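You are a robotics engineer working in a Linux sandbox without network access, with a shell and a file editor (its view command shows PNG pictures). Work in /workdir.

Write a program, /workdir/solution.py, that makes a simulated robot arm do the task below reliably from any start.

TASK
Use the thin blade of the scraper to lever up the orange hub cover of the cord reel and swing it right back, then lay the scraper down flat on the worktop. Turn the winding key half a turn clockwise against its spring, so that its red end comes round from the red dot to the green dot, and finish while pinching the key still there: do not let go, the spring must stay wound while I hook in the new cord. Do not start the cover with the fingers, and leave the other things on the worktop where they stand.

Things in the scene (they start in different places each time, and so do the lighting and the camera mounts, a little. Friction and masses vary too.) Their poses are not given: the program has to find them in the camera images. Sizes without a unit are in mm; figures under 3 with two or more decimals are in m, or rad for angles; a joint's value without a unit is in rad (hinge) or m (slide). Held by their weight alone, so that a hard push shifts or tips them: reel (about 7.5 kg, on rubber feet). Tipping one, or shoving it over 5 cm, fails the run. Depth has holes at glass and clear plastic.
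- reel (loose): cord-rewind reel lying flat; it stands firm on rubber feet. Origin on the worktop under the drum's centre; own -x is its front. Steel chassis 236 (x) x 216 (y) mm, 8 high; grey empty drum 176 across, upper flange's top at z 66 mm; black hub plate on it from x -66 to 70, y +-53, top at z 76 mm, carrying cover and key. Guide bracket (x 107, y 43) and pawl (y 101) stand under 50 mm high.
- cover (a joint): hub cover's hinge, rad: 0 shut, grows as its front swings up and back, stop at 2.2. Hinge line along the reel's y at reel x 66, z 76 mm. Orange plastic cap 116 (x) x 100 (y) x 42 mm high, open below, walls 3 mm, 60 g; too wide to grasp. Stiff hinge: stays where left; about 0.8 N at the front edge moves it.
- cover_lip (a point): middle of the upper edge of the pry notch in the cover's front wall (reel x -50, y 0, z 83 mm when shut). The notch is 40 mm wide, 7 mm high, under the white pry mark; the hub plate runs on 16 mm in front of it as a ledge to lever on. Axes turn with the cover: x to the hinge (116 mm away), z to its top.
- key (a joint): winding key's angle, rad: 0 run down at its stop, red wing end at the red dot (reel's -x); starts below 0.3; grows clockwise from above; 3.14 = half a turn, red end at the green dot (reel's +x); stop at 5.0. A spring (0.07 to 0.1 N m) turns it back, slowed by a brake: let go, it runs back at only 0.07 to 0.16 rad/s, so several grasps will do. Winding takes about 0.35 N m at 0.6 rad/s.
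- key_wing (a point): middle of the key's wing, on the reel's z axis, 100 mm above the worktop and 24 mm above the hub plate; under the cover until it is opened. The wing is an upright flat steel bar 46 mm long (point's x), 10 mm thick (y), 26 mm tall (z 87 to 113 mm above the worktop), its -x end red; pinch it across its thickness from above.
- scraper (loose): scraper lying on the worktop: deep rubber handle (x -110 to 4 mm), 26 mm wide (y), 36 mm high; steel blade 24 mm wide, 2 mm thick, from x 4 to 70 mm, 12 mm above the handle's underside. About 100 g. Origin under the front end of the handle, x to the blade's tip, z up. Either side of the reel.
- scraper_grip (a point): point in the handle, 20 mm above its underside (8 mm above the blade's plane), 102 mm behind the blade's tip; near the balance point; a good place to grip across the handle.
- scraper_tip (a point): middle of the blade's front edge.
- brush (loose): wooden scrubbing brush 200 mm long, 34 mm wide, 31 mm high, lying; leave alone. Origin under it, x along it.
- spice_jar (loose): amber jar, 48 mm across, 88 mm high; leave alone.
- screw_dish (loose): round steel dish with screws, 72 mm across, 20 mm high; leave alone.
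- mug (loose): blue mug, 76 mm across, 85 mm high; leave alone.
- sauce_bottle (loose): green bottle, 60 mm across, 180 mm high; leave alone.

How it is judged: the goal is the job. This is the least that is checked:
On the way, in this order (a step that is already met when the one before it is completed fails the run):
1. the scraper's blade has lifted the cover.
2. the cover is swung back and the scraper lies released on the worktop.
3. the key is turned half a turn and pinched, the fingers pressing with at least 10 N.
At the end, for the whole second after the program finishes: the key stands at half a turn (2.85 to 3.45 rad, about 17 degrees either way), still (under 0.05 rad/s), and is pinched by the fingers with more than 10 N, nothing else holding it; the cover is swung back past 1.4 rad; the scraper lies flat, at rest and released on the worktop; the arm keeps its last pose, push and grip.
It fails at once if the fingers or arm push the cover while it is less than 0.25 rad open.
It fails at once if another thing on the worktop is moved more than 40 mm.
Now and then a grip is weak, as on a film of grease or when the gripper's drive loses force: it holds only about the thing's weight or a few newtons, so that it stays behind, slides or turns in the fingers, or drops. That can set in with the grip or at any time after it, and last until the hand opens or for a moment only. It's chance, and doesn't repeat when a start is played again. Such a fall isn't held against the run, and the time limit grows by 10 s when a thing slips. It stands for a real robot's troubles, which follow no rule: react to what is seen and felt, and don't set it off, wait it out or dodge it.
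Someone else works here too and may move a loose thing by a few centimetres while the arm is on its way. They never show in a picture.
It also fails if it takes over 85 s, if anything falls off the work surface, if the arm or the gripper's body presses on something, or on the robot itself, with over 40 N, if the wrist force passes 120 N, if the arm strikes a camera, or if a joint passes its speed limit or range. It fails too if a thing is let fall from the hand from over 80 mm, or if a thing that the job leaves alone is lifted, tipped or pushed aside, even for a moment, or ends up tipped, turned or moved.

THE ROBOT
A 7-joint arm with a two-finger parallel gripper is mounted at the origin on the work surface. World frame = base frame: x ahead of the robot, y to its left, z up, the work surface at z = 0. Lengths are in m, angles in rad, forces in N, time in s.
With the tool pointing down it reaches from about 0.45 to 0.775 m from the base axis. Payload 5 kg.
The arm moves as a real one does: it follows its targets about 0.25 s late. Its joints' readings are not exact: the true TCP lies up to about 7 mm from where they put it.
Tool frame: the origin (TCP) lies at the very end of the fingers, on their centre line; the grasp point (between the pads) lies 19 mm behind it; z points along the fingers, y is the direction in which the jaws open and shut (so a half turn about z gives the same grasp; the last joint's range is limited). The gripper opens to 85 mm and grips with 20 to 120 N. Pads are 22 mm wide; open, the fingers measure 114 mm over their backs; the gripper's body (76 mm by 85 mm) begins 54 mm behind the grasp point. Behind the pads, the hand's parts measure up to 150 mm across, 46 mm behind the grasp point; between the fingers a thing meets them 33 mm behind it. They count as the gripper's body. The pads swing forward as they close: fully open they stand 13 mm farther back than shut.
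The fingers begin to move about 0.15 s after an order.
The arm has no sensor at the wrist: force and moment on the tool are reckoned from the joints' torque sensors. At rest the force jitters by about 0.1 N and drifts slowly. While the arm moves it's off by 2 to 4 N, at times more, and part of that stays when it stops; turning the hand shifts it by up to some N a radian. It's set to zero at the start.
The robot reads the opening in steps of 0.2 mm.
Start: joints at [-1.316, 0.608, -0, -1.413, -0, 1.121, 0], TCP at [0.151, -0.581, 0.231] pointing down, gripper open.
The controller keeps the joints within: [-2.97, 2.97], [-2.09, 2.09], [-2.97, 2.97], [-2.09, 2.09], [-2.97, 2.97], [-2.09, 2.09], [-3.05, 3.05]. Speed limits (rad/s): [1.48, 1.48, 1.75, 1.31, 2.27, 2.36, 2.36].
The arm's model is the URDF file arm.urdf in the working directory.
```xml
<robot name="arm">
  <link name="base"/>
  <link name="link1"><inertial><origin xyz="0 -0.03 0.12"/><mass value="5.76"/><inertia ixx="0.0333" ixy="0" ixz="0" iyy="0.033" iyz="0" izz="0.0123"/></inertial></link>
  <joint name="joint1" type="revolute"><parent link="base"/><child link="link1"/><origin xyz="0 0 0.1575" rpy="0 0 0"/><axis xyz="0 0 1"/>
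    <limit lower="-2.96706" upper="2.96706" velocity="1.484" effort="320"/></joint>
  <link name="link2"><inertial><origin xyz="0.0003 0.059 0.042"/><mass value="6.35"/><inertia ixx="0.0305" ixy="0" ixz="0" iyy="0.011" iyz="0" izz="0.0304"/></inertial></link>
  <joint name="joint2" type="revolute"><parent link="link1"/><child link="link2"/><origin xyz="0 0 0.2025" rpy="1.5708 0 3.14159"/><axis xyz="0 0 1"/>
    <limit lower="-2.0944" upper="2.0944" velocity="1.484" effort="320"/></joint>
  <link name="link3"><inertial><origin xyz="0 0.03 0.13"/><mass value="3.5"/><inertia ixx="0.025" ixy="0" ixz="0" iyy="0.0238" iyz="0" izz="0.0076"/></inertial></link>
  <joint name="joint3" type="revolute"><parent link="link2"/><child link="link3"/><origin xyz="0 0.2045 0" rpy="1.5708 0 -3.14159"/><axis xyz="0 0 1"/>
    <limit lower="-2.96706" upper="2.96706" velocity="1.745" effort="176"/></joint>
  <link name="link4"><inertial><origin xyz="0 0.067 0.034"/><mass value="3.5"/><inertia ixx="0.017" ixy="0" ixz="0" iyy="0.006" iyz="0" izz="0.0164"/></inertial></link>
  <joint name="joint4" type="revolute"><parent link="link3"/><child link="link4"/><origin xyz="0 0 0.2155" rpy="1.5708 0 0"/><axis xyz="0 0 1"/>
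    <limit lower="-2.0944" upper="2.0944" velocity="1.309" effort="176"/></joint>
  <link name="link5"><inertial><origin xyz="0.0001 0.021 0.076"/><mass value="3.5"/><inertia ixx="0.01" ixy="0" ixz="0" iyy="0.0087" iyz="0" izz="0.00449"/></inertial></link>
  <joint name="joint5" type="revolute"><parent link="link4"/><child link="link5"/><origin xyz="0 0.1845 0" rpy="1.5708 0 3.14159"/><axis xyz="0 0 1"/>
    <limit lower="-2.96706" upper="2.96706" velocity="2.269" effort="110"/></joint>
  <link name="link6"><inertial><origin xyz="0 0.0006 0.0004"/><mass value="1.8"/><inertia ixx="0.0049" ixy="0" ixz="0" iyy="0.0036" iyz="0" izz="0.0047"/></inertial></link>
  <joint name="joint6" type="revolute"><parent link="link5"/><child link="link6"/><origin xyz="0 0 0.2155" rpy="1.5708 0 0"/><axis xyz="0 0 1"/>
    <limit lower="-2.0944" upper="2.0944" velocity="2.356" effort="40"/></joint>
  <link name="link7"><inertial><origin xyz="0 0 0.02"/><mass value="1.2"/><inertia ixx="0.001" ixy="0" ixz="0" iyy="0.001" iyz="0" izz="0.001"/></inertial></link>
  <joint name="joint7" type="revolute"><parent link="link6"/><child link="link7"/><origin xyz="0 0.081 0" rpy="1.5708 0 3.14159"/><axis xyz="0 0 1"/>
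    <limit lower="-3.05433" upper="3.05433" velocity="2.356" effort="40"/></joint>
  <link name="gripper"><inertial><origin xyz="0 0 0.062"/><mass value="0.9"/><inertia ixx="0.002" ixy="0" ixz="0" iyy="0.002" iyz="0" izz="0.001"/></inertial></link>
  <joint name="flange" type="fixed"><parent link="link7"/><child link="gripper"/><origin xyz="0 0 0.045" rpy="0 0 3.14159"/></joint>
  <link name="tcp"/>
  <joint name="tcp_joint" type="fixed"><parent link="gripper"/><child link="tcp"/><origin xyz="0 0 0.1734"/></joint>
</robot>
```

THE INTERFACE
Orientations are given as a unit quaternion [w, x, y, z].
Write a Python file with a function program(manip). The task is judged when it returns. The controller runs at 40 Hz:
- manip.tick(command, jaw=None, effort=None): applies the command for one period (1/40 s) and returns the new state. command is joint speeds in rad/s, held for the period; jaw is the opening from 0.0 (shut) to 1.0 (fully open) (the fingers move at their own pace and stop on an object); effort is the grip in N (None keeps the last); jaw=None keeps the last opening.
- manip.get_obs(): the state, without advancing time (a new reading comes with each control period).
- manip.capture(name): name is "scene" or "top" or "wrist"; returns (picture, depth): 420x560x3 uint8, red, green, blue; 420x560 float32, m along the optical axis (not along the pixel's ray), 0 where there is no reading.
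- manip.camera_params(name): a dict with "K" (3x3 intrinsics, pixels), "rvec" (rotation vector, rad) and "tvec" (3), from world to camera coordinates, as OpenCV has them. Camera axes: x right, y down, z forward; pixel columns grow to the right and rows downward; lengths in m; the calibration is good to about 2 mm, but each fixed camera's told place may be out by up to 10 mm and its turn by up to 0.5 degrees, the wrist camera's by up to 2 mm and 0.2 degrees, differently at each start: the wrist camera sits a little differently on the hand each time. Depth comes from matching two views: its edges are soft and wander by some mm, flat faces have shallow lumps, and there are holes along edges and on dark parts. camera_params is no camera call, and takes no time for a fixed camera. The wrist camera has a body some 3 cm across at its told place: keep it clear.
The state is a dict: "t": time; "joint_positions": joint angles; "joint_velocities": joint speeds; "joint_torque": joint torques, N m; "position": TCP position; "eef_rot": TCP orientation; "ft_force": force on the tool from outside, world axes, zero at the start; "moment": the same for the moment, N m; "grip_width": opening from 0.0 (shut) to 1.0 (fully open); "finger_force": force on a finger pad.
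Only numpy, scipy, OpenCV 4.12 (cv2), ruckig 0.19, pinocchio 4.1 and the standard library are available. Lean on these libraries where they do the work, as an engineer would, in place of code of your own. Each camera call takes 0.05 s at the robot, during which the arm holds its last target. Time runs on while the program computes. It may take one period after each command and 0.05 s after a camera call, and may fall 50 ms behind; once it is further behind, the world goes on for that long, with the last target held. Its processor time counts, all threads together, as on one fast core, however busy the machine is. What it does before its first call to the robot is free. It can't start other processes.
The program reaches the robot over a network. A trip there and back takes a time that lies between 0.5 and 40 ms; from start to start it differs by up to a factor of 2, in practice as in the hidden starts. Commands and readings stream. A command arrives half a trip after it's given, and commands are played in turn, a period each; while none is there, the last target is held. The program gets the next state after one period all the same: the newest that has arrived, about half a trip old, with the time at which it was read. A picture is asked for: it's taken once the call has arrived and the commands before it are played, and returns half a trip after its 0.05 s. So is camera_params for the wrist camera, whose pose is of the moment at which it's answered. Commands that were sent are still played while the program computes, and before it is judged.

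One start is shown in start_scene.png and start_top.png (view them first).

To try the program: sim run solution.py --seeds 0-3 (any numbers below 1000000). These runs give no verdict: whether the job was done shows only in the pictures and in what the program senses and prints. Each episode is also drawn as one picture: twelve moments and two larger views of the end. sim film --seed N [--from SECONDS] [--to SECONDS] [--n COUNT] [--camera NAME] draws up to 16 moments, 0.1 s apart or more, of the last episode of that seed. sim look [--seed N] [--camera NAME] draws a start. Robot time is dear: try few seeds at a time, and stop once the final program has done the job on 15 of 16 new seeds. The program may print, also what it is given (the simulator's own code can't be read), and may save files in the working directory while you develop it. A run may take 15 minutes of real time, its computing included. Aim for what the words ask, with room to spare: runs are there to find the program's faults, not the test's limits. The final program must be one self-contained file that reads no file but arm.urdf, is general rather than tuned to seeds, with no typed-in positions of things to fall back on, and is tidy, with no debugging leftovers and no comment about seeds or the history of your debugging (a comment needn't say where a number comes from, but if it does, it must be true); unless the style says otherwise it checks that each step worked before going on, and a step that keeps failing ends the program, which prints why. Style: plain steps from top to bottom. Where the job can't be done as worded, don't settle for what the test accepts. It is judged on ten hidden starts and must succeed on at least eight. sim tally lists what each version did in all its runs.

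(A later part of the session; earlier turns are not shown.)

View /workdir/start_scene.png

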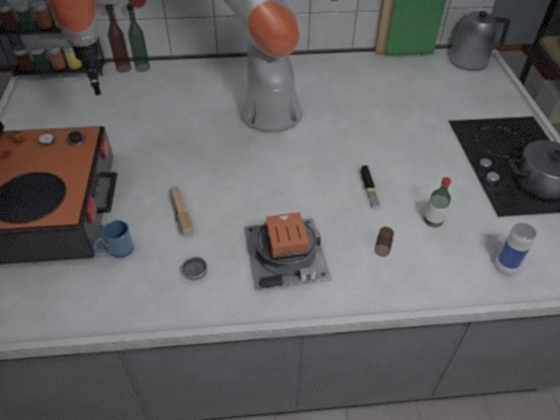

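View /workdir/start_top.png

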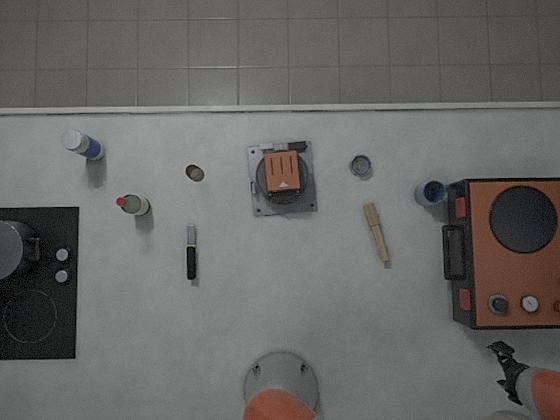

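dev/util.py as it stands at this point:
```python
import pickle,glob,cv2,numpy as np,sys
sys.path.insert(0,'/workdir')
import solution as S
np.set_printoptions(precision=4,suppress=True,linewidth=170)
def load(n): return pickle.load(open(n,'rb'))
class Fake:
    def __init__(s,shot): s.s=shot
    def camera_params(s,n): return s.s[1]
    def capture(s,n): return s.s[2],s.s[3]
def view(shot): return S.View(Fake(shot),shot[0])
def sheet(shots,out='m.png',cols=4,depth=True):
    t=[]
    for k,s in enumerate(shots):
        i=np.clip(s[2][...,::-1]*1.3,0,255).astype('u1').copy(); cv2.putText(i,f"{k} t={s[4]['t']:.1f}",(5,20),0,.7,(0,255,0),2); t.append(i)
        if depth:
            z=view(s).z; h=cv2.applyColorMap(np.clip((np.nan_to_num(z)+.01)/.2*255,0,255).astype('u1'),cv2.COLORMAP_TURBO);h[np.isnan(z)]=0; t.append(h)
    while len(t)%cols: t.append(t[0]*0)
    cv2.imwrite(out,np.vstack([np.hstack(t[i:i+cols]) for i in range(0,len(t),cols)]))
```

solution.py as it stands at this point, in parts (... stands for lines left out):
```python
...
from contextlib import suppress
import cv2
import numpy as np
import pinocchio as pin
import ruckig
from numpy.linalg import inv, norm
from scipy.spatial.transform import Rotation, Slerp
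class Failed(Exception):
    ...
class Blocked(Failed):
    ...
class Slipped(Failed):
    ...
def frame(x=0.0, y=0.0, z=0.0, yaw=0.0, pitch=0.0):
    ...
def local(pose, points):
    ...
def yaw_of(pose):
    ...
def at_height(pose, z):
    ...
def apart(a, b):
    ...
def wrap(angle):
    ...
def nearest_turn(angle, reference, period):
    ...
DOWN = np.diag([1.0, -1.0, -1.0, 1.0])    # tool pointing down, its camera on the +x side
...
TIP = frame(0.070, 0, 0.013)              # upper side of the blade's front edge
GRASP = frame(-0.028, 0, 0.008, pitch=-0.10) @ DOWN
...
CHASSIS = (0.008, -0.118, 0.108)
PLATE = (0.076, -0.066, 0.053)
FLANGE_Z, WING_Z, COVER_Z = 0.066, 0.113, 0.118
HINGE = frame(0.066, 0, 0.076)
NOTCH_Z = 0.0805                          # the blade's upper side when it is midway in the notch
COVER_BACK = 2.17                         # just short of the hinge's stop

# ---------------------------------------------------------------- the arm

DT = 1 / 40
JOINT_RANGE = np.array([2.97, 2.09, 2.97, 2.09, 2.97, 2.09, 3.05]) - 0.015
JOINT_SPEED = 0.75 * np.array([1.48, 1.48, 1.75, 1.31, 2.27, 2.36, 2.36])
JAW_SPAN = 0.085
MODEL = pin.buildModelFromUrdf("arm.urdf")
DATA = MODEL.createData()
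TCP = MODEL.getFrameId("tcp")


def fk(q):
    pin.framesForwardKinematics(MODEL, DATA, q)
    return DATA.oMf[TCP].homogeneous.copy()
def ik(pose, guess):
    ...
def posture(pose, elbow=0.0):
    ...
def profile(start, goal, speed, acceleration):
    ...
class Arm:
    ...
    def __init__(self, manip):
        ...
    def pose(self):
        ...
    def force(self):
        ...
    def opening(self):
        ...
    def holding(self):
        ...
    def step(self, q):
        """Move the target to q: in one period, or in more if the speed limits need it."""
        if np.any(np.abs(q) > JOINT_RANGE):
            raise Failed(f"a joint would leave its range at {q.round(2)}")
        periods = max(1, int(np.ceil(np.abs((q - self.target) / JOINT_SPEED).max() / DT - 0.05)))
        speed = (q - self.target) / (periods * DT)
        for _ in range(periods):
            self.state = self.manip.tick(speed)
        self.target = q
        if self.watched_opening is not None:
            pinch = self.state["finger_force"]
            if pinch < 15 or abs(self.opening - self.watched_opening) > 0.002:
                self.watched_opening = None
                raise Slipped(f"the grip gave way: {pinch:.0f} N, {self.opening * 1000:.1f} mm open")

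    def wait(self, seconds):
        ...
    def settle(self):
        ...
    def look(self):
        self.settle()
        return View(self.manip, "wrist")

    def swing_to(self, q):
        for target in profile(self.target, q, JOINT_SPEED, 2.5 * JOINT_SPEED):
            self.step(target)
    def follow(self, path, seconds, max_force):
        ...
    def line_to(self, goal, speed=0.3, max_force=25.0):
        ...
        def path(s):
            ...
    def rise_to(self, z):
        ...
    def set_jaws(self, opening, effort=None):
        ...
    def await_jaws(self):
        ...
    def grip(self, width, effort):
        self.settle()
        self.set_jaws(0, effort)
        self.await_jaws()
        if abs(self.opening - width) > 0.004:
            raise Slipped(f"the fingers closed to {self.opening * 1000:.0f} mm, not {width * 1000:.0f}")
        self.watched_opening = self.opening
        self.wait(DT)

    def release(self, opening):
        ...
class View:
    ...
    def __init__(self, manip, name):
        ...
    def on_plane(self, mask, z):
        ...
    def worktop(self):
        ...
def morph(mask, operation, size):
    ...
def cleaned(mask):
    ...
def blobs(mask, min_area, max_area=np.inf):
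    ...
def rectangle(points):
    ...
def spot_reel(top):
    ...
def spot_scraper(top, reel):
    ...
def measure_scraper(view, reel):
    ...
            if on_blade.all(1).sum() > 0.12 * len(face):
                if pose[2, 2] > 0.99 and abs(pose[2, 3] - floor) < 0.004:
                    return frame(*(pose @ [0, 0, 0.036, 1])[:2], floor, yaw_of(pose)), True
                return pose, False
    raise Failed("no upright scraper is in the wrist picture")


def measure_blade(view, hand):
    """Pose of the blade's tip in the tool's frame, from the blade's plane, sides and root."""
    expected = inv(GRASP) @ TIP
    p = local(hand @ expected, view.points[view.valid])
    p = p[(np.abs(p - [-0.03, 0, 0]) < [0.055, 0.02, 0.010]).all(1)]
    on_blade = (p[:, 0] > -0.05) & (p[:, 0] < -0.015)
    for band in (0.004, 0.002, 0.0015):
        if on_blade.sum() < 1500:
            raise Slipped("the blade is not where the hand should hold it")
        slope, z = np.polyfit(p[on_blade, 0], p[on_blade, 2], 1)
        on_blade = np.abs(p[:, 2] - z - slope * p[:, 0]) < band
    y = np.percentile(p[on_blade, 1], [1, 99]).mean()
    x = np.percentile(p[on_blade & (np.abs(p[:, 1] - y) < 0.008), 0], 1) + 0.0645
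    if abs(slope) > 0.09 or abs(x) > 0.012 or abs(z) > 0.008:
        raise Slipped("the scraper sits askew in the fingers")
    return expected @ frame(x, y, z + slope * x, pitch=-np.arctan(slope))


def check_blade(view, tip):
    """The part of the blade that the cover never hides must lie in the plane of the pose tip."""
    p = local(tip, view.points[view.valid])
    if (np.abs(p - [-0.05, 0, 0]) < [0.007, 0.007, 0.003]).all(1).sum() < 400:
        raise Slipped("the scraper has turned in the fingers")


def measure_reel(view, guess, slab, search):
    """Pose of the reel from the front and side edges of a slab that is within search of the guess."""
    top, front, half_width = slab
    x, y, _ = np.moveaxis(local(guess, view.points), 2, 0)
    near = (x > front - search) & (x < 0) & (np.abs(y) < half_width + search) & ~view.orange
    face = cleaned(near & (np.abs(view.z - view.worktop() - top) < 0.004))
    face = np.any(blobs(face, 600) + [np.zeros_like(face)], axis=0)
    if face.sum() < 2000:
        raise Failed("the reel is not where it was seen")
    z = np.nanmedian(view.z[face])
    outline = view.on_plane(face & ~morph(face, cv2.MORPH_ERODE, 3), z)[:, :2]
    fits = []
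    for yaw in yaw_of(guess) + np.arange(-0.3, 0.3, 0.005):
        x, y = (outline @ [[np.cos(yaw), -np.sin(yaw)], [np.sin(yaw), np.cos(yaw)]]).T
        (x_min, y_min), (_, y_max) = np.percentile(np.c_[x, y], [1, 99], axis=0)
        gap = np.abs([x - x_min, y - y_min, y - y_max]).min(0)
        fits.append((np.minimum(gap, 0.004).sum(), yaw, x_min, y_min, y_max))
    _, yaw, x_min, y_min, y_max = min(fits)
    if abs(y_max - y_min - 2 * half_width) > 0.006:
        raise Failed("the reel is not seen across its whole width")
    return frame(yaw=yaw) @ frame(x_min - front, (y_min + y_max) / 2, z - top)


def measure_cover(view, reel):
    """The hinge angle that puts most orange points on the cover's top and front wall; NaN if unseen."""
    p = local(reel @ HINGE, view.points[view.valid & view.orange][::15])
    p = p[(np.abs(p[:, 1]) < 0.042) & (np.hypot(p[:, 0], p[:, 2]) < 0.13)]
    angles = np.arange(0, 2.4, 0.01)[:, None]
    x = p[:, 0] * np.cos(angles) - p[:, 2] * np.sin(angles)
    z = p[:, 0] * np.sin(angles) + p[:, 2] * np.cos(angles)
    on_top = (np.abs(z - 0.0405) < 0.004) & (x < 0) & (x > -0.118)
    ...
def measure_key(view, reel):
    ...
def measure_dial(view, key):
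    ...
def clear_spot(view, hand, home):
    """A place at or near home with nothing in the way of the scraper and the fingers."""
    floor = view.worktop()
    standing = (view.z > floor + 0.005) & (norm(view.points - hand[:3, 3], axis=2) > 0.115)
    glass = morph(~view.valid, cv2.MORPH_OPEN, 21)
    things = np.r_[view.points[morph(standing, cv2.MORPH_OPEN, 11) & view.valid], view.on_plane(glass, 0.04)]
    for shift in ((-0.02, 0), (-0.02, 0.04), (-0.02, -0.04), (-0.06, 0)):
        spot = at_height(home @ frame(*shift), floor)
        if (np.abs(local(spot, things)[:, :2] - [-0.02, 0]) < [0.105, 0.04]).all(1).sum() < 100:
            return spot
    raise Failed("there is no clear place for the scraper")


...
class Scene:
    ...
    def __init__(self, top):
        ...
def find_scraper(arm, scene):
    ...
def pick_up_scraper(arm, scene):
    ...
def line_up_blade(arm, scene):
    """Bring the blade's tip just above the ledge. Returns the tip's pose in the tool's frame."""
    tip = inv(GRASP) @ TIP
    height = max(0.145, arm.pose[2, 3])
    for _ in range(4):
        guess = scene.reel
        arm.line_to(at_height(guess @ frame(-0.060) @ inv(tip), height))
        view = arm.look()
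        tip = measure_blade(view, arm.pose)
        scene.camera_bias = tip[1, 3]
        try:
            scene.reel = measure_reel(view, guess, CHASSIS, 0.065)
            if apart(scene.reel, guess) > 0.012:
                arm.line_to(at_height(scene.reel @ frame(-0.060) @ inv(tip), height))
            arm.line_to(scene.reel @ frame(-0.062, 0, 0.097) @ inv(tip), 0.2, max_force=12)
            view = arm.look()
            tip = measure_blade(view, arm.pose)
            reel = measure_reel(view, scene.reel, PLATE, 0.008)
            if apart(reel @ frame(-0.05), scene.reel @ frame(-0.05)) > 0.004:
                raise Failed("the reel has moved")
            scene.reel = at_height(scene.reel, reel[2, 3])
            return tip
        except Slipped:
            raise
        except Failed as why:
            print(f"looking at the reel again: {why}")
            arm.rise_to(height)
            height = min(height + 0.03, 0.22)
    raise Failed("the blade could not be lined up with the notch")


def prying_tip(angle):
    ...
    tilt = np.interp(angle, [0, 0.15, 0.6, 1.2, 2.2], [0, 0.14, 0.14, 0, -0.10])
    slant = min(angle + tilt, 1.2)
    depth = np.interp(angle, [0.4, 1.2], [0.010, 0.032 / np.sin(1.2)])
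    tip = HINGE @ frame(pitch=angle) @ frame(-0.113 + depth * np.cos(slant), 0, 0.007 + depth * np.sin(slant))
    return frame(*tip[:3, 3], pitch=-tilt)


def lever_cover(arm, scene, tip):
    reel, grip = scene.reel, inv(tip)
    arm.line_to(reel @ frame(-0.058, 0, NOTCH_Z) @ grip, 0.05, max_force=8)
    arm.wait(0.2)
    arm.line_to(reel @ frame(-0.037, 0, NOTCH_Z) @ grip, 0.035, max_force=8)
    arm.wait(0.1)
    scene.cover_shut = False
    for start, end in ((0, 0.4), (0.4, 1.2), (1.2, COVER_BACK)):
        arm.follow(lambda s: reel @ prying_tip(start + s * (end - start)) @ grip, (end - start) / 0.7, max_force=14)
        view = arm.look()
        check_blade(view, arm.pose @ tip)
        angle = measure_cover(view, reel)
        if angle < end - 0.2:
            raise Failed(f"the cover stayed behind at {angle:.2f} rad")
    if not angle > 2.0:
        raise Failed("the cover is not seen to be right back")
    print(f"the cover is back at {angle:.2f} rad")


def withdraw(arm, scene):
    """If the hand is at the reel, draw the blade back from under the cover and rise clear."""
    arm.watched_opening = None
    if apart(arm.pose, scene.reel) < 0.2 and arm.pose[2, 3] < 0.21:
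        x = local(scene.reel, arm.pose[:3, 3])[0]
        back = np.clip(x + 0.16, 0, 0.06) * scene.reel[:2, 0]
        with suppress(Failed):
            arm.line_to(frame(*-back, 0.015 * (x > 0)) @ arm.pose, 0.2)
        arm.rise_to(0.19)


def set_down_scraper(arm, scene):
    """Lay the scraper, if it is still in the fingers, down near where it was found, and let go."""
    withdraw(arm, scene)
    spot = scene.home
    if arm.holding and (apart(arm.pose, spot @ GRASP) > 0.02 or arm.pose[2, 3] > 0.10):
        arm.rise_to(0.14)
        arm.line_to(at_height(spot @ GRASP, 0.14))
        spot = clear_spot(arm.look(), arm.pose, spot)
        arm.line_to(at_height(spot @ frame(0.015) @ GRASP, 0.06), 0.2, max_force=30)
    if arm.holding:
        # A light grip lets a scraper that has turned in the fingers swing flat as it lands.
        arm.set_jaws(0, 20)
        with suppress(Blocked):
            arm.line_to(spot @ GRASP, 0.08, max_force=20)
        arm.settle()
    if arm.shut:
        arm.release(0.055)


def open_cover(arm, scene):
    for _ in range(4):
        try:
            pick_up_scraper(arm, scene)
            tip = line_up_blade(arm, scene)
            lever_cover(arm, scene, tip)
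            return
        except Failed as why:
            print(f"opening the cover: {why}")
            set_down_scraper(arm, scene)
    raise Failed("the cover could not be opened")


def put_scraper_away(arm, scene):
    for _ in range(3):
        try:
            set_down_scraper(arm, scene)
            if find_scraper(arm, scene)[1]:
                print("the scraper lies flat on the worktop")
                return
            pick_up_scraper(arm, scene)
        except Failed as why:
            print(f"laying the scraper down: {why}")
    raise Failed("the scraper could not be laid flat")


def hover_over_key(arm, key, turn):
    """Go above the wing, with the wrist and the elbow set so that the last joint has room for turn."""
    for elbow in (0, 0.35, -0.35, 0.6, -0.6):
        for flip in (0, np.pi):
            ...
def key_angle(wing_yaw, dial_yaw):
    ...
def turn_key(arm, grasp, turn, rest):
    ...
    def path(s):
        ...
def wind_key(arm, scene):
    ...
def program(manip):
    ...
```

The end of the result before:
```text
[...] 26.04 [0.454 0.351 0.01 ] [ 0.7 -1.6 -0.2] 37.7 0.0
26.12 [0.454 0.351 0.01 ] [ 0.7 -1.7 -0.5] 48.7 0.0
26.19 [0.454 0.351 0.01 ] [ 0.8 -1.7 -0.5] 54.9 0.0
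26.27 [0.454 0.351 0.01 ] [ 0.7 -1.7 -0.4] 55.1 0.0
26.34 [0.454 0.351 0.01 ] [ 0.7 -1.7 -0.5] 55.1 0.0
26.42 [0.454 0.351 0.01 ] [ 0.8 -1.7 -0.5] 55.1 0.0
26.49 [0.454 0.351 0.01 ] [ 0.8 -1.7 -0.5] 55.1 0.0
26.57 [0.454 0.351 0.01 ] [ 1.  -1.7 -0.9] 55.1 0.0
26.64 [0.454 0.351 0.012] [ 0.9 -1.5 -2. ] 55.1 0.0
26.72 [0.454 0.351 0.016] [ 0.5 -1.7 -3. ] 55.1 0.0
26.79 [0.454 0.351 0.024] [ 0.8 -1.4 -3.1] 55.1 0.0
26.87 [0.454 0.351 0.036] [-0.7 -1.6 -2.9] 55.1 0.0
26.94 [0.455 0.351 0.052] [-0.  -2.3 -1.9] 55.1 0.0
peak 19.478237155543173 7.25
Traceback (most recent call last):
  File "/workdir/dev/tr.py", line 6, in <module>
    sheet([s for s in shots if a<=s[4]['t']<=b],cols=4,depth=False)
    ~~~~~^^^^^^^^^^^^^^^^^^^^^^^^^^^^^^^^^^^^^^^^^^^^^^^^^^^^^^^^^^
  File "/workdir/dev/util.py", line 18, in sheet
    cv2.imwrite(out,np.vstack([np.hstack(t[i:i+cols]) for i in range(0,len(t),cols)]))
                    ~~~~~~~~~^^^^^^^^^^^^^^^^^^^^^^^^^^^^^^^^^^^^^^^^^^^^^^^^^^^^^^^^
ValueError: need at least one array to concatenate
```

```bash
cd /workdir; python - <<'E'
import sys;sys.path.insert(0,'dev')
from util import *
for f,a,b in(('data/r_2158411.pkl',22.2,22.8),('data/r_2158633.pkl',15.3,15.9)):
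    shots,log=load(f)
    for c,j,o in log:
        if a<o['t']<b: print(round(o['t'],3),o['position'].round(4),o['ft_force'].round(1),o['moment'].round(2),round(o['grip_width']*85,1),round(o['finger_force'],1))
for f in sorted(glob.glob('data/r_*')):
    shots,log=load(f); print(f)
    for s in shots[1:]:
        if 0.2<s[4]['grip_width']<0.35:
            v=view(s);H=S.fk(s[4]['joint_positions']);p=S.local(H@S.inv(S.GRASP)@S.TIP,v.points[v.valid&~v.orange])
            p=p[(abs(p-[-.05,0,0])<[.01,.007,.012]).all(1)]
            print('  ',round(s[4]['t'],1),np.polyfit(p[:,0]+.05,p[:,2],1),round(s[4]['finger_force'],1))
E
```

```text
22.217 [0.5394 0.097  0.1209] [-1.7  0.3 -2.5] [0.06 0.15 0.23] 24.4 78.5
22.242 [0.5407 0.0967 0.1223] [-1.9  0.6 -2.7] [-0.04  0.12  0.29] 24.4 78.5
22.267 [0.542  0.0963 0.1237] [-1.8  0.7 -2.7] [-0.04  0.14  0.26] 24.4 78.5
22.292 [0.5434 0.0959 0.1252] [-1.9  0.4 -3.2] [-0.09  0.17  0.25] 24.4 78.5
22.317 [0.5448 0.0956 0.1268] [-2.6  0.4 -3.5] [-0.15  0.01  0.38] 24.4 78.5
22.342 [0.5462 0.0952 0.1284] [-2.6  0.7 -2.8] [-0.13  0.    0.39] 24.4 78.5
22.367 [0.5478 0.0948 0.13  ] [-2.3  0.9 -3. ] [-0.16  0.05  0.36] 24.4 78.5
22.392 [0.5494 0.0943 0.1317] [-1.9  1.  -3. ] [-0.22  0.11  0.32] 24.4 78.5
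22.417 [0.551  0.0939 0.1334] [-1.4  1.1 -3. ] [-0.22  0.22  0.22] 24.4 78.5
22.442 [0.5526 0.0935 0.1351] [-0.8  0.8 -2.9] [-0.17  0.29  0.16] 24.4 78.6
22.467 [0.5543 0.0931 0.1368] [-1.  -0.5 -3.4] [-0.14  0.24  0.1 ] 24.4 79.4
22.492 [0.556  0.0925 0.1385] [-2.3 -0.  -3.1] [0.61 0.14 0.1 ] 24.4 81.7
22.517 [0.5578 0.0921 0.1402] [ 3.4 -4.4 -1.6] [ 1.08 -0.16 -0.31] 24.4 90.5
22.542 [0.5595 0.0916 0.1419] [ 0.4 -1.  -3. ] [0.24 0.07 0.1 ] 24.4 82.5
22.567 [0.5613 0.0912 0.1436] [-0.4 -1.4 -2.3] [0.26 0.09 0.06] 24.4 82.1
22.592 [0.5632 0.0908 0.1453] [-1.4 -1.2 -3.5] [0.12 0.16 0.15] 24.4 81.8
22.617 [0.565  0.0903 0.1469] [-1.8 -1.2 -3.6] [0.12 0.1  0.19] 24.2 81.7
22.642 [0.5669 0.0898 0.1486] [-1.4 -1.  -3.9] [0.07 0.22 0.12] 24.4 81.8
22.667 [0.5688 0.0893 0.1502] [-0.9 -0.8 -4. ] [0.   0.32 0.03] 24.4 81.8
22.692 [0.5707 0.0888 0.1518] [-1.4 -1.  -3.5] [0.1  0.16 0.12] 24.4 81.8
22.717 [0.5726 0.0884 0.1534] [-1.5 -1.  -2.9] [0.22 0.07 0.16] 24.4 81.8
22.742 [0.5746 0.0878 0.1549] [-2.1 -1.1 -2.3] [ 0.36 -0.1   0.25] 24.2 81.8
22.767 [0.5765 0.0873 0.1565] [-2.4 -0.8 -2. ] [ 0.27 -0.13  0.29] 24.4 81.8
22.792 [0.5786 0.0869 0.158 ] [-2.2 -0.8 -2.1] [ 0.28 -0.14  0.28] 24.2 81.8
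15.308 [0.5769 0.0769 0.1192] [ 2.1 -0.3 -3.8] [ 0.03  0.1  -0.02] 24.4 78.5
15.333 [0.578  0.0768 0.1204] [ 1.9 -0.1 -3.8] [ 0.04  0.13 -0.04] 24.4 78.5
15.358 [0.5791 0.0766 0.1217] [ 1.6 -0.1 -3.4] [ 0.04  0.2  -0.05] 24.4 78.5
15.383 [0.5803 0.0764 0.1229] [ 1.8 -0.3 -3.1] [0.04 0.22 0.02] 24.4 78.5
15.408 [0.5815 0.0761 0.1243] [ 1.9 -0.  -3. ] [ 0.06  0.22 -0.06] 24.4 78.5
15.433 [0.5829 0.0759 0.1257] [ 1.7 -0.  -3. ] [ 0.05  0.26 -0.03] 24.4 78.5
15.458 [0.5843 0.0756 0.1272] [ 1.6 -0.3 -2.8] [0.06 0.28 0.  ] 24.4 78.5
15.483 [0.5857 0.0754 0.1288] [ 1.5  0.1 -2.5] [ 0.09  0.32 -0.03] 24.4 78.5
15.508 [0.5873 0.0751 0.1304] [ 1.1  0.1 -2.8] [ 0.08  0.28 -0.05] 24.4 78.5
15.533 [0.5888 0.0748 0.132 ] [ 0.8 -0.2 -3.1] [0.04 0.24 0.03] 24.4 78.5
15.558 [0.5904 0.0745 0.1337] [ 0.6 -1.  -3.1] [0.02 0.24 0.12] 24.4 78.5
15.583 [0.592  0.0742 0.1354] [ 0.9 -1.1 -3.1] [-0.    0.23  0.14] 24.4 78.5
15.608 [0.5937 0.0738 0.137 ] [ 0.7 -1.1 -3.1] [0.01 0.24 0.13] 24.4 78.6
15.633 [0.5955 0.0736 0.1388] [ 0.9 -0.8 -3.3] [0.06 0.25 0.16] 24.4 79.1
15.658 [0.5972 0.0732 0.1405] [ 1.6 -2.9 -3. ] [-0.29  0.17  0.06] 24.2 81.2
15.683 [0.599  0.0729 0.1422] [ 4.3 -2.6 -3.2] [-0.12 -0.29 -0.05] 24.2 83.2
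15.708 [0.6008 0.0725 0.1439] [ 1.7 -0.4 -2. ] [0.05 0.11 0.07] 24.2 82.4
15.733 [0.6026 0.0723 0.1456] [ 1.3 -0.2 -2.2] [ 0.02  0.02 -0.03] 24.2 81.8
15.758 [0.6045 0.0719 0.1473] [ 1.7 -0.1 -2.4] [ 0.02  0.01 -0.06] 24.2 81.7
15.783 [0.6064 0.0715 0.149 ] [ 2.2 -0.4 -2.2] [ 0.02  0.01 -0.01] 24.2 81.7
15.808 [0.6083 0.0712 0.1507] [ 2.2 -0.9 -1.7] [0.01 0.07 0.05] 24.2 81.7
15.833 [0.6102 0.0709 0.1523] [ 1.7 -0.4 -2. ] [0.07 0.27 0.  ] 24.2 81.7
15.858 [0.6121 0.0705 0.1539] [ 1.8  0.4 -1.8] [ 0.1   0.3  -0.09] 24.2 81.6
15.883 [0.6141 0.0702 0.1554] [ 1.8 -0.1 -1.8] [ 0.08  0.29 -0.02] 24.2 81.6
data/r_2152640.pkl
   8.7 [-0.0005 -0.001 ] 78.3
   10.8 [ 0.0013 -0.0009] 78.4
   12.6 [ 0.0032 -0.0008] 78.4
   16.6 [-0.0018 -0.0011] 78.4
   19.0 [-0.0016 -0.001 ] 78.4
   21.5 [-0.0049 -0.0009] 78.5
   22.9 [-0.0068 -0.001 ] 78.5
   25.0 [-0.0012 -0.0009] 78.5
data/r_2158311.pkl
   9.4 [ 0.0064 -0.0006] 78.5
   11.1 [ 0.0018 -0.0005] 78.5
   14.6 [ 0.0073 -0.0007] 78.5
   16.8 [ 0.0083 -0.0007] 78.5
   19.1 [ 0.008  -0.0006] 78.6
   22.5 [ 0.0034 -0.0006] 78.6
data/r_2158317.pkl
   10.4 [ 0.0102 -0.0007] 78.4
   11.7 [ 0.0049 -0.0006] 78.4
   15.2 [ 0.0063 -0.0008] 78.4
   17.4 [ 0.0066 -0.0007] 78.5
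   19.7 [ 0.0056 -0.0007] 78.6
   23.5 [ 0.0057 -0.0007] 78.5
data/r_2158411.pkl
   16.9 [0.0024 0.0002] 78.4
   18.2 [0.0063 0.0002] 78.4
   21.7 [ 0.0023 -0.    ] 78.5
   23.8 [-0.0147 -0.0024] 81.8
   26.2 [-0.0292 -0.0025] 81.8
   29.5 [-0.0265 -0.0024] 81.9
data/r_2158633.pkl
   10.1 [ 0.0007 -0.0005] 78.5
   11.3 [-0.     -0.0004] 78.5
   14.8 [-0.0026 -0.0007] 78.5
   17.0 [-0.069  -0.0064] 81.6
   20.3 [-0.1056 -0.0065] 81.6
   32.3 [-0.0031 -0.0005] 78.5
   33.9 [ 0.0008 -0.0004] 78.5
   37.4 [ 0.0017 -0.0007] 78.5
   39.6 [-0.0021 -0.0006] 78.5
   42.0 [ 0.0008 -0.0005] 78.5
   45.5 [-0.0057 -0.0005] 78.5
```

```bash
cd /workdir; python - <<'E'
s=open('solution.py').read()
def rep(a,b):
    global s
    assert s.count(a)==1,a
    s=s.replace(a,b)
def between(a,b,new):
    global s
    i=s.index(a); j=s.index(b,i); s=s[:i]+new+s[j:]
between("def measure_blade","def measure_reel",'''def measure_blade(view, hand):
    """Pose of the blade's tip in the tool's frame, from the blade's plane, sides and root.

    Between the pads the scraper can only slide and pitch, so the plane is found by a vote on pitch.
    """
    pivot = inv(GRASP) @ frame(-0.030, 0, 0.022)      # middle of the pads' contact with the handle
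    p = local(hand @ pivot, view.points[(view.z > 0.012) & ~view.orange][::2])
    reach = np.hypot(p[:, 0], p[:, 2])
    p = p[(np.abs(p[:, 1]) < 0.02) & (reach > 0.02) & (reach < 0.12)]
    voters = p[(np.abs(p[:, 1]) < 0.008) & (np.hypot(p[:, 0], p[:, 2]) > 0.045)][::3]
    votes = []
    for pitch in np.arange(-0.7, 1.5, 0.02):
        counts, edges = np.histogram(voters @ [np.sin(pitch), 0, np.cos(pitch)], 25, (-0.04, 0.01))
        votes.append((counts.max(), pitch, edges[counts.argmax()] + 0.001))
    _, pitch, z = max(votes)
    plane = frame(pitch=pitch) @ frame(z=z)
    x, y, z = local(plane, p).T
    on_blade = (np.abs(z) < 0.003) & (x > 0.04)
    for _ in range(2):
        if on_blade.sum() < 500:
            raise Slipped("no blade is seen in the hand")
        slope, level = np.polyfit(x[on_blade], z[on_blade], 1)
        on_blade = np.abs(z - level - slope * x) < 0.0015
    right, left = np.percentile(y[on_blade & (x > 0.04)], [2, 98])
    if not 0.015 < left - right < 0.030:
        raise Slipped("no blade is seen in the hand")
    middle = (left + right) / 2
    end = np.percentile(x[on_blade & (np.abs(y - middle) < 0.007)], 1) + 0.0645
    return pivot @ plane @ frame(end, middle, level + slope * end, pitch=-np.arctan(slope))


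def usable_blade(view, hand):
    """As measure_blade, provided the scraper still sits well enough in the fingers to work with."""
    tip = measure_blade(view, hand)
    shift = GRASP @ tip @ inv(TIP)
    if abs(shift[2, 0]) > 0.16 or np.abs(shift[:3, 3]).max() > 0.012:
        raise Slipped("the scraper has shifted in the fingers")
    return tip


def measure_sag(view, hand):
    """How much lower than when it was picked up the handle, and the whole scraper, hang in the hand."""
    try:
        shift = GRASP @ measure_blade(view, hand) @ inv(TIP)
    except Slipped:
        return 0.02, 0.10
    rear, front, tip = -(shift @ np.array([[-0.110, 0, 0, 1], [0.004, 0, 0, 1], [0.070, 0, 0.011, 1]]).T)[2]
    return np.clip(max(rear, front), 0, 0.035), max(rear, front, tip, 0)


''')
rep('''        self.settle()
        self.set_jaws(0, effort)
        self.await_jaws()
        if abs(self.opening - width) > 0.004:
            raise Slipped(f"the fingers closed to {self.opening * 1000:.0f} mm, not {width * 1000:.0f}")
''','''        """Close on a thing of the given width; open again if that is not what the fingers find."""
        self.settle()
        before = self.opening
        self.set_jaws(0, effort)
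        self.await_jaws()
        found, pinch = self.opening, self.state["finger_force"]
        if abs(found - width) > 0.004 or pinch < MIN_PINCH:
            self.release(before)
            raise Slipped(f"the grip is no good: {pinch:.0f} N, {found * 1000:.1f} mm open")
''')
rep('''        self.watched_opening = self.opening
        self.wait(DT)
''','''        self.watched_opening = found
''')
rep("pinch < 15","pinch < MIN_PINCH")
rep("JAW_SPAN = 0.085\n","JAW_SPAN = 0.085\nMIN_PINCH = 15.0\n")
s=s.replace("            tip = measure_blade(view, arm.pose)\n","            tip = usable_blade(view, arm.pose)\n").replace("        tip = measure_blade(view, arm.pose)\n","        tip = usable_blade(view, arm.pose)\n")
between("def lever_cover","def put_scraper_away",'''def lever_cover(arm, scene, tip):
    """Slide the blade into the notch and swing the cover back, pausing to check blade and cover."""
    reel = scene.reel
    arm.line_to(reel @ frame(-0.058, 0, NOTCH_Z) @ inv(tip), 0.05, max_force=8)
    arm.wait(0.2)
    arm.line_to(reel @ frame(-0.037, 0, NOTCH_Z) @ inv(tip), 0.035, max_force=8)
    arm.wait(0.1)
    scene.cover_shut = False
    for start, end in ((0, 0.4), (0.4, 1.2), (1.2, COVER_BACK), (COVER_BACK - 0.1, COVER_BACK)):
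        in_place = reel @ prying_tip(start) @ inv(tip)
        if np.abs(in_place - arm.pose).max() > 0.001:
            arm.line_to(in_place, 0.05, max_force=14)
        arm.follow(lambda s: reel @ prying_tip(start + s * (end - start)) @ inv(tip), (end - start) / 0.7, 14)
        view = arm.look()
        angle = measure_cover(view, reel)
        if angle > COVER_BACK - 0.1:
            print(f"the cover is back at {angle:.2f} rad")
            return
        seen = usable_blade(view, arm.pose)
        if norm((seen - tip)[:3, 3]) > 0.002:
            tip = seen
        if angle < end - 0.35:
            raise Failed(f"the cover stayed behind at {angle:.2f} rad")
    raise Failed("the cover is not seen to be right back")


def withdraw(arm, scene):
    """If the hand is at the reel, draw the blade back from under the cover and rise clear."""
    arm.watched_opening = None
    if apart(arm.pose, scene.reel) < 0.2 and arm.pose[2, 3] < 0.21:
        if arm.holding:
            x = local(scene.reel, arm.pose[:3, 3])[0]
            back = np.clip(x + 0.16, 0, 0.06) * scene.reel[:2, 0]
            with suppress(Failed):
                arm.line_to(frame(*-back, 0.015 * (x > 0)) @ arm.pose, 0.2)
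        arm.rise_to(0.19)


def set_down_scraper(arm, scene):
    """Lay the scraper, if it is in the fingers, down where it was found, and let go."""
    withdraw(arm, scene)
    if arm.holding and apart(arm.pose, scene.home @ GRASP) > 0.02:
        arm.rise_to(0.14)
        arm.line_to(at_height(scene.home @ GRASP, 0.14))
    if arm.holding and arm.pose[2, 3] > 0.03:
        view = arm.look()
        lying = clear_spot(view, arm.pose, scene.home) @ GRASP
        handle_sag, sag = measure_sag(view, arm.pose)
        arm.line_to(at_height(lying, min(lying[2, 3] + sag + 0.012, arm.pose[2, 3])), 0.2)

        # Drawing back on the way down lets a drooping blade swing flat instead of digging in.
        back = 0.4 * (sag - handle_sag) * scene.home[:2, 0]
        with suppress(Blocked):
            arm.line_to(frame(*-back, handle_sag + 0.001) @ lying, 0.03, max_force=14)
        arm.settle()
    if arm.shut:
        arm.release(0.055)


def open_cover(arm, scene):
    for _ in range(4):
        try:
            set_down_scraper(arm, scene)
            pick_up_scraper(arm, scene)
            tip = line_up_blade(arm, scene)
            lever_cover(arm, scene, tip)
            return
        except Failed as why:
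            print(f"opening the cover: {why}")
    set_down_scraper(arm, scene)
    raise Failed("the cover could not be opened")


''')
rep("((-0.02, 0), (-0.02, 0.04), (-0.02, -0.04), (-0.06, 0))","((0, 0), (-0.03, 0), (-0.02, 0.04), (-0.02, -0.04))")
open('solution.py','w').write(s)
E
python - <<'E'
import sys;sys.path.insert(0,'dev')
from util import *
import time
for f in sorted(glob.glob('data/r_*')):
    shots,log=load(f); print(f)
    for s in shots[1:]:
        if 0.2<s[4]['grip_width']<0.35:
            v=view(s);H=S.fk(s[4]['joint_positions']);t=time.time()
            try: tip=S.measure_blade(v,H); t=time.time()-t; d=S.inv(S.inv(S.GRASP)@S.TIP)@tip; print('  ',round(s[4]['t'],1),d[:3,3]*1000,round(d[2,0],3),np.array(S.measure_sag(v,H)),round(t,3))
            except S.Failed as e: print(e)
E
```

```text
data/r_2152640.pkl
   8.7 [ 0.2549  3.0222 -1.0827] -0.002 [0.001 0.001] 0.028
   10.8 [ 0.1365  3.1539 -0.9623] -0.001 [0.0009 0.0009] 0.019
   12.6 [ 0.0612  3.153  -0.8177] -0.0 [0.0008 0.0008] 0.015
   16.6 [ 0.1154  3.0153 -1.26  ] -0.003 [0.0011 0.0011] 0.016
   19.0 [-0.0333  2.807  -0.5266] 0.009 [0.0021 0.0021] 0.012
   21.5 [ 0.1476  2.9594 -0.8518] 0.001 [0.0011 0.0011] 0.012
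   22.9 [ 0.4069  3.0109 -1.0547] -0.0 [0.001 0.001] 0.013
   25.0 [ 0.2503  2.923  -0.9348] -0.001 [0.0009 0.0009] 0.012
data/r_2158311.pkl
   9.4 [ 0.1226  0.3806 -0.4635] 0.004 [0.0011 0.0011] 0.019
   11.1 [ 0.1312  0.4159 -0.4524] 0.002 [0.0008 0.0008] 0.014
   14.6 [ 0.1529  0.4421 -0.681 ] 0.003 [0.0011 0.0011] 0.018
   16.8 [-0.1737  0.3809  1.0036] 0.034 [0.0052 0.0052] 0.016
   19.1 [ 0.1452  0.3621 -0.4557] 0.005 [0.0013 0.0013] 0.013
   22.5 [ 0.1713  0.3965 -0.4504] 0.004 [0.0011 0.0011] 0.013
data/r_2158317.pkl
   10.4 [-0.4544  2.944  -0.6043] 0.002 [0.0009 0.0009] 0.014
   11.7 [-0.5766  2.7287 -0.5282] 0.001 [0.0008 0.0008] 0.015
   15.2 [-0.6187  2.694  -0.8096] 0.002 [0.0011 0.0011] 0.014
   17.4 [-0.8117  2.621  -0.1791] 0.011 [0.0022 0.0022] 0.013
   19.7 [-0.6442  2.8255 -0.5752] 0.003 [0.0012 0.0012] 0.013
   23.5 [-0.5139  2.6653 -0.606 ] 0.001 [0.0008 0.0008] 0.013
data/r_2158411.pkl
   16.9 [0.2374 1.4839 0.0475] -0.002 [0. 0.] 0.014
   18.2 [0.2488 1.3847 0.0855] -0.003 [0. 0.] 0.014
   21.7 [ 0.2544  1.26   -0.2682] -0.004 [0. 0.] 0.015
   23.8 [-4.8046  1.8878 -1.1497] 0.024 [0.0054 0.0054] 0.012
   26.2 [-4.9387  1.9596 -4.0352] -0.034 [0.0018 0.0018] 0.014
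   29.5 [-4.7903  1.9849 -4.032 ] -0.035 [0.0017 0.0017] 0.014
data/r_2158633.pkl
   10.1 [ 0.1062  0.1163 -0.5989] -0.001 [0.0005 0.0005] 0.016
   11.3 [ 0.2995  0.1967 -0.4598] -0.0 [0.0004 0.0004] 0.016
   14.8 [ 0.0598  0.1328 -0.7394] 0.0 [0.0008 0.0008] 0.015
   17.0 [-2.7651 -0.9037 -3.1638] 0.06 [0.0139 0.0139] 0.013
   20.3 [ -3.5911  -1.7451 -11.3899] -0.104 [0.0044 0.0044] 0.014
   32.3 [-0.2632 -0.2438 -0.5146] 0.0 [0.0005 0.0005] 0.015
   33.9 [-0.3169 -0.4024 -0.3701] 0.001 [0.0005 0.0005] 0.016
   37.4 [-0.3965 -0.3442 -0.6325] 0.001 [0.0007 0.0007] 0.019
   39.6 [-0.6032 -0.1752 -0.3285] 0.006 [0.0014 0.0014] 0.014
   42.0 [-0.4043 -0.2641 -0.4925] 0.002 [0.0009 0.0009] 0.014
   45.5 [-0.0997 -0.3446 -0.4781] 0.0 [0.0005 0.0005] 0.014
```

```bash
cd /workdir; python - <<'E'
s=open('solution.py').read()
def between(a,b,new):
    global s
    i=s.index(a); j=s.index(b,i); s=s[:i]+new+s[j:]
between("def measure_blade","def usable_blade",'''def measure_blade(view, hand):
    """Pose of the blade's tip in the tool's frame.

    Between the pads the scraper can only slide and pitch. The blade and the handle's top, which
    are parallel, vote on that and are then fitted together; the blade's root places the tip.
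    """
    pivot = inv(GRASP) @ frame(-0.030, 0, 0.022)      # middle of the pads' contact with the handle
    p = local(hand @ pivot, view.points[(view.z > 0.012) & ~morph(view.orange, cv2.MORPH_DILATE, 15)][::2])
    reach = np.hypot(p[:, 0], p[:, 2])
    central = (np.abs(p[:, 1]) < 0.007) & ((reach < 0.027) | (reach > 0.040)) & (reach < 0.12)
    step = 0.023 * (reach < 0.027)                    # the handle's top stands this far above the blade
    votes = []
    for pitch in np.arange(-0.7, 1.5, 0.02):
        heights = p[central] @ [np.sin(pitch), 0, np.cos(pitch)] - step[central]
        counts, edges = np.histogram(heights, 25, (-0.04, 0.01))
        votes.append((counts.max(), pitch, edges[counts.argmax()] + 0.001))
    _, pitch, level = max(votes)
    plane = frame(pitch=pitch) @ frame(z=level)
    x, y, z = local(plane, p).T
    level = slope = 0.0
    for band in (0.003, 0.002, 0.0015):
        fitted = central & (np.abs(z - step - level - slope * x) < band)
        if (fitted & (step == 0)).sum() < 150:
            raise Slipped("no blade is seen in the hand")
        slope, level = np.polyfit(x[fitted], (z - step)[fitted], 1)
    on_blade = (np.abs(z - level - slope * x) < 0.0015) & (np.abs(y) < 0.02) & (x > 0.018) & (x < 0.12)
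    right, left = np.percentile(y[on_blade], [2, 98])
    if not 0.015 < left - right < 0.030:
        raise Slipped("no blade is seen in the hand")
    middle = (left + right) / 2
    end = np.percentile(x[on_blade & (np.abs(y - middle) < 0.007)], 1) + 0.0645
    return pivot @ plane @ frame(end, middle, level + slope * end, pitch=-np.arctan(slope))


''')
open('solution.py','w').write(s)
E
cat > dev/bl.py <<'E'
import sys;sys.path.insert(0,'dev')
from util import *
import time
for f in sys.argv[1:]:
    shots,log=load(f); print(f)
    for s in shots[1:]:
        if 0.2<s[4]['grip_width']<0.35:
            v=view(s);H=S.fk(s[4]['joint_positions']);t=time.time()
            try: tip=S.measure_blade(v,H); t=time.time()-t; d=S.inv(S.inv(S.GRASP)@S.TIP)@tip; print('  ',round(s[4]['t'],1),(d[:3,3]*1000).round(1),round(d[2,0],3),np.array(S.measure_sag(v,H)),round(t,3))
            except S.Failed as e: print(e)
E
python dev/bl.py data/r_*
```

```text
data/r_2152640.pkl
   8.7 [ 0.3  3.1 -1. ] 0.002 [0.0013 0.0013] 0.054
   10.8 [ 0.1  3.1 -0.9] 0.002 [0.0012 0.0012] 0.053
   12.6 [ 0.1  3.1 -0.8] 0.002 [0.0011 0.0011] 0.058
   16.6 [ 0.1  3.  -1.2] 0.0 [0.0012 0.0012] 0.055
   19.0 [-0.1  2.9 -0.9] 0.002 [0.0013 0.0013] 0.047
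   21.5 [ 0.1  3.1 -0.8] 0.003 [0.0013 0.0013] 0.048
   22.9 [ 0.4  3.  -1. ] 0.002 [0.0013 0.0013] 0.057
   25.0 [ 0.3  2.9 -0.9] 0.002 [0.0012 0.0012] 0.05
data/r_2158311.pkl
   9.4 [ 0.1  0.4 -0.4] 0.005 [0.0013 0.0013] 0.053
   11.1 [ 0.   0.4 -0.3] 0.006 [0.0013 0.0013] 0.054
   14.6 [ 0.1  0.4 -0.6] 0.004 [0.0014 0.0014] 0.051
   16.8 [-0.4  0.3 -0.4] 0.006 [0.0014 0.0014] 0.039
   19.1 [ 0.1  0.3 -0.4] 0.006 [0.0014 0.0014] 0.036
   22.5 [ 0.2  0.4 -0.4] 0.005 [0.0014 0.0014] 0.04
data/r_2158317.pkl
   10.4 [-0.5  2.9 -0.5] 0.005 [0.0013 0.0013] 0.051
   11.7 [-0.6  2.7 -0.4] 0.004 [0.0012 0.0012] 0.055
   15.2 [-0.6  2.9 -0.7] 0.003 [0.0013 0.0013] 0.052
   17.4 [-1.   2.5 -0.6] 0.004 [0.0013 0.0013] 0.043
   19.7 [-0.5  2.6 -0.6] 0.004 [0.0013 0.0013] 0.045
   23.5 [-0.5  2.7 -0.5] 0.004 [0.0013 0.0013] 0.05
data/r_2158411.pkl
   16.9 [0.2 1.5 0.1] -0.002 [0. 0.] 0.052
   18.2 [0.1 1.4 0.2] -0.002 [0. 0.] 0.054
   21.7 [ 0.2  1.1 -0.2] -0.004 [0. 0.] 0.053
   23.8 [-5.3  1.8 -4.2] -0.037 [0.0017 0.0017] 0.041
   26.2 [-5.1  1.7 -4.1] -0.035 [0.0017 0.0017] 0.062
   29.5 [-4.8  1.9 -4. ] -0.035 [0.0017 0.0017] 0.065
data/r_2158633.pkl
   10.1 [ 0.1  0.2 -0.5] 0.001 [0.0007 0.0007] 0.047
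   11.3 [ 0.3  0.2 -0.4] 0.001 [0.0006 0.0006] 0.048
   14.8 [ 0.1  0.1 -0.8] -0.001 [0.0007 0.0007] 0.045
   17.0 [ -4.4  -0.8 -11.5] -0.104 [0.0046 0.0046] 0.033
   20.3 [ -3.6  -1.7 -11.3] -0.102 [0.0045 0.0045] 0.041
   32.3 [-0.3 -0.2 -0.4] 0.002 [0.0007 0.0007] 0.045
   33.9 [-0.3 -0.4 -0.3] 0.002 [0.0006 0.0006] 0.048
   37.4 [-0.4 -0.3 -0.6] 0.002 [0.0009 0.0009] 0.054
   39.6 [-0.7 -0.2 -0.6] -0.0 [0.0006 0.0006] 0.035
   42.0 [-0.6 -0.1 -0.5] 0.001 [0.0007 0.0007] 0.037
   45.5 [-0.1 -0.3 -0.4] 0.002 [0.0007 0.0007] 0.042
```

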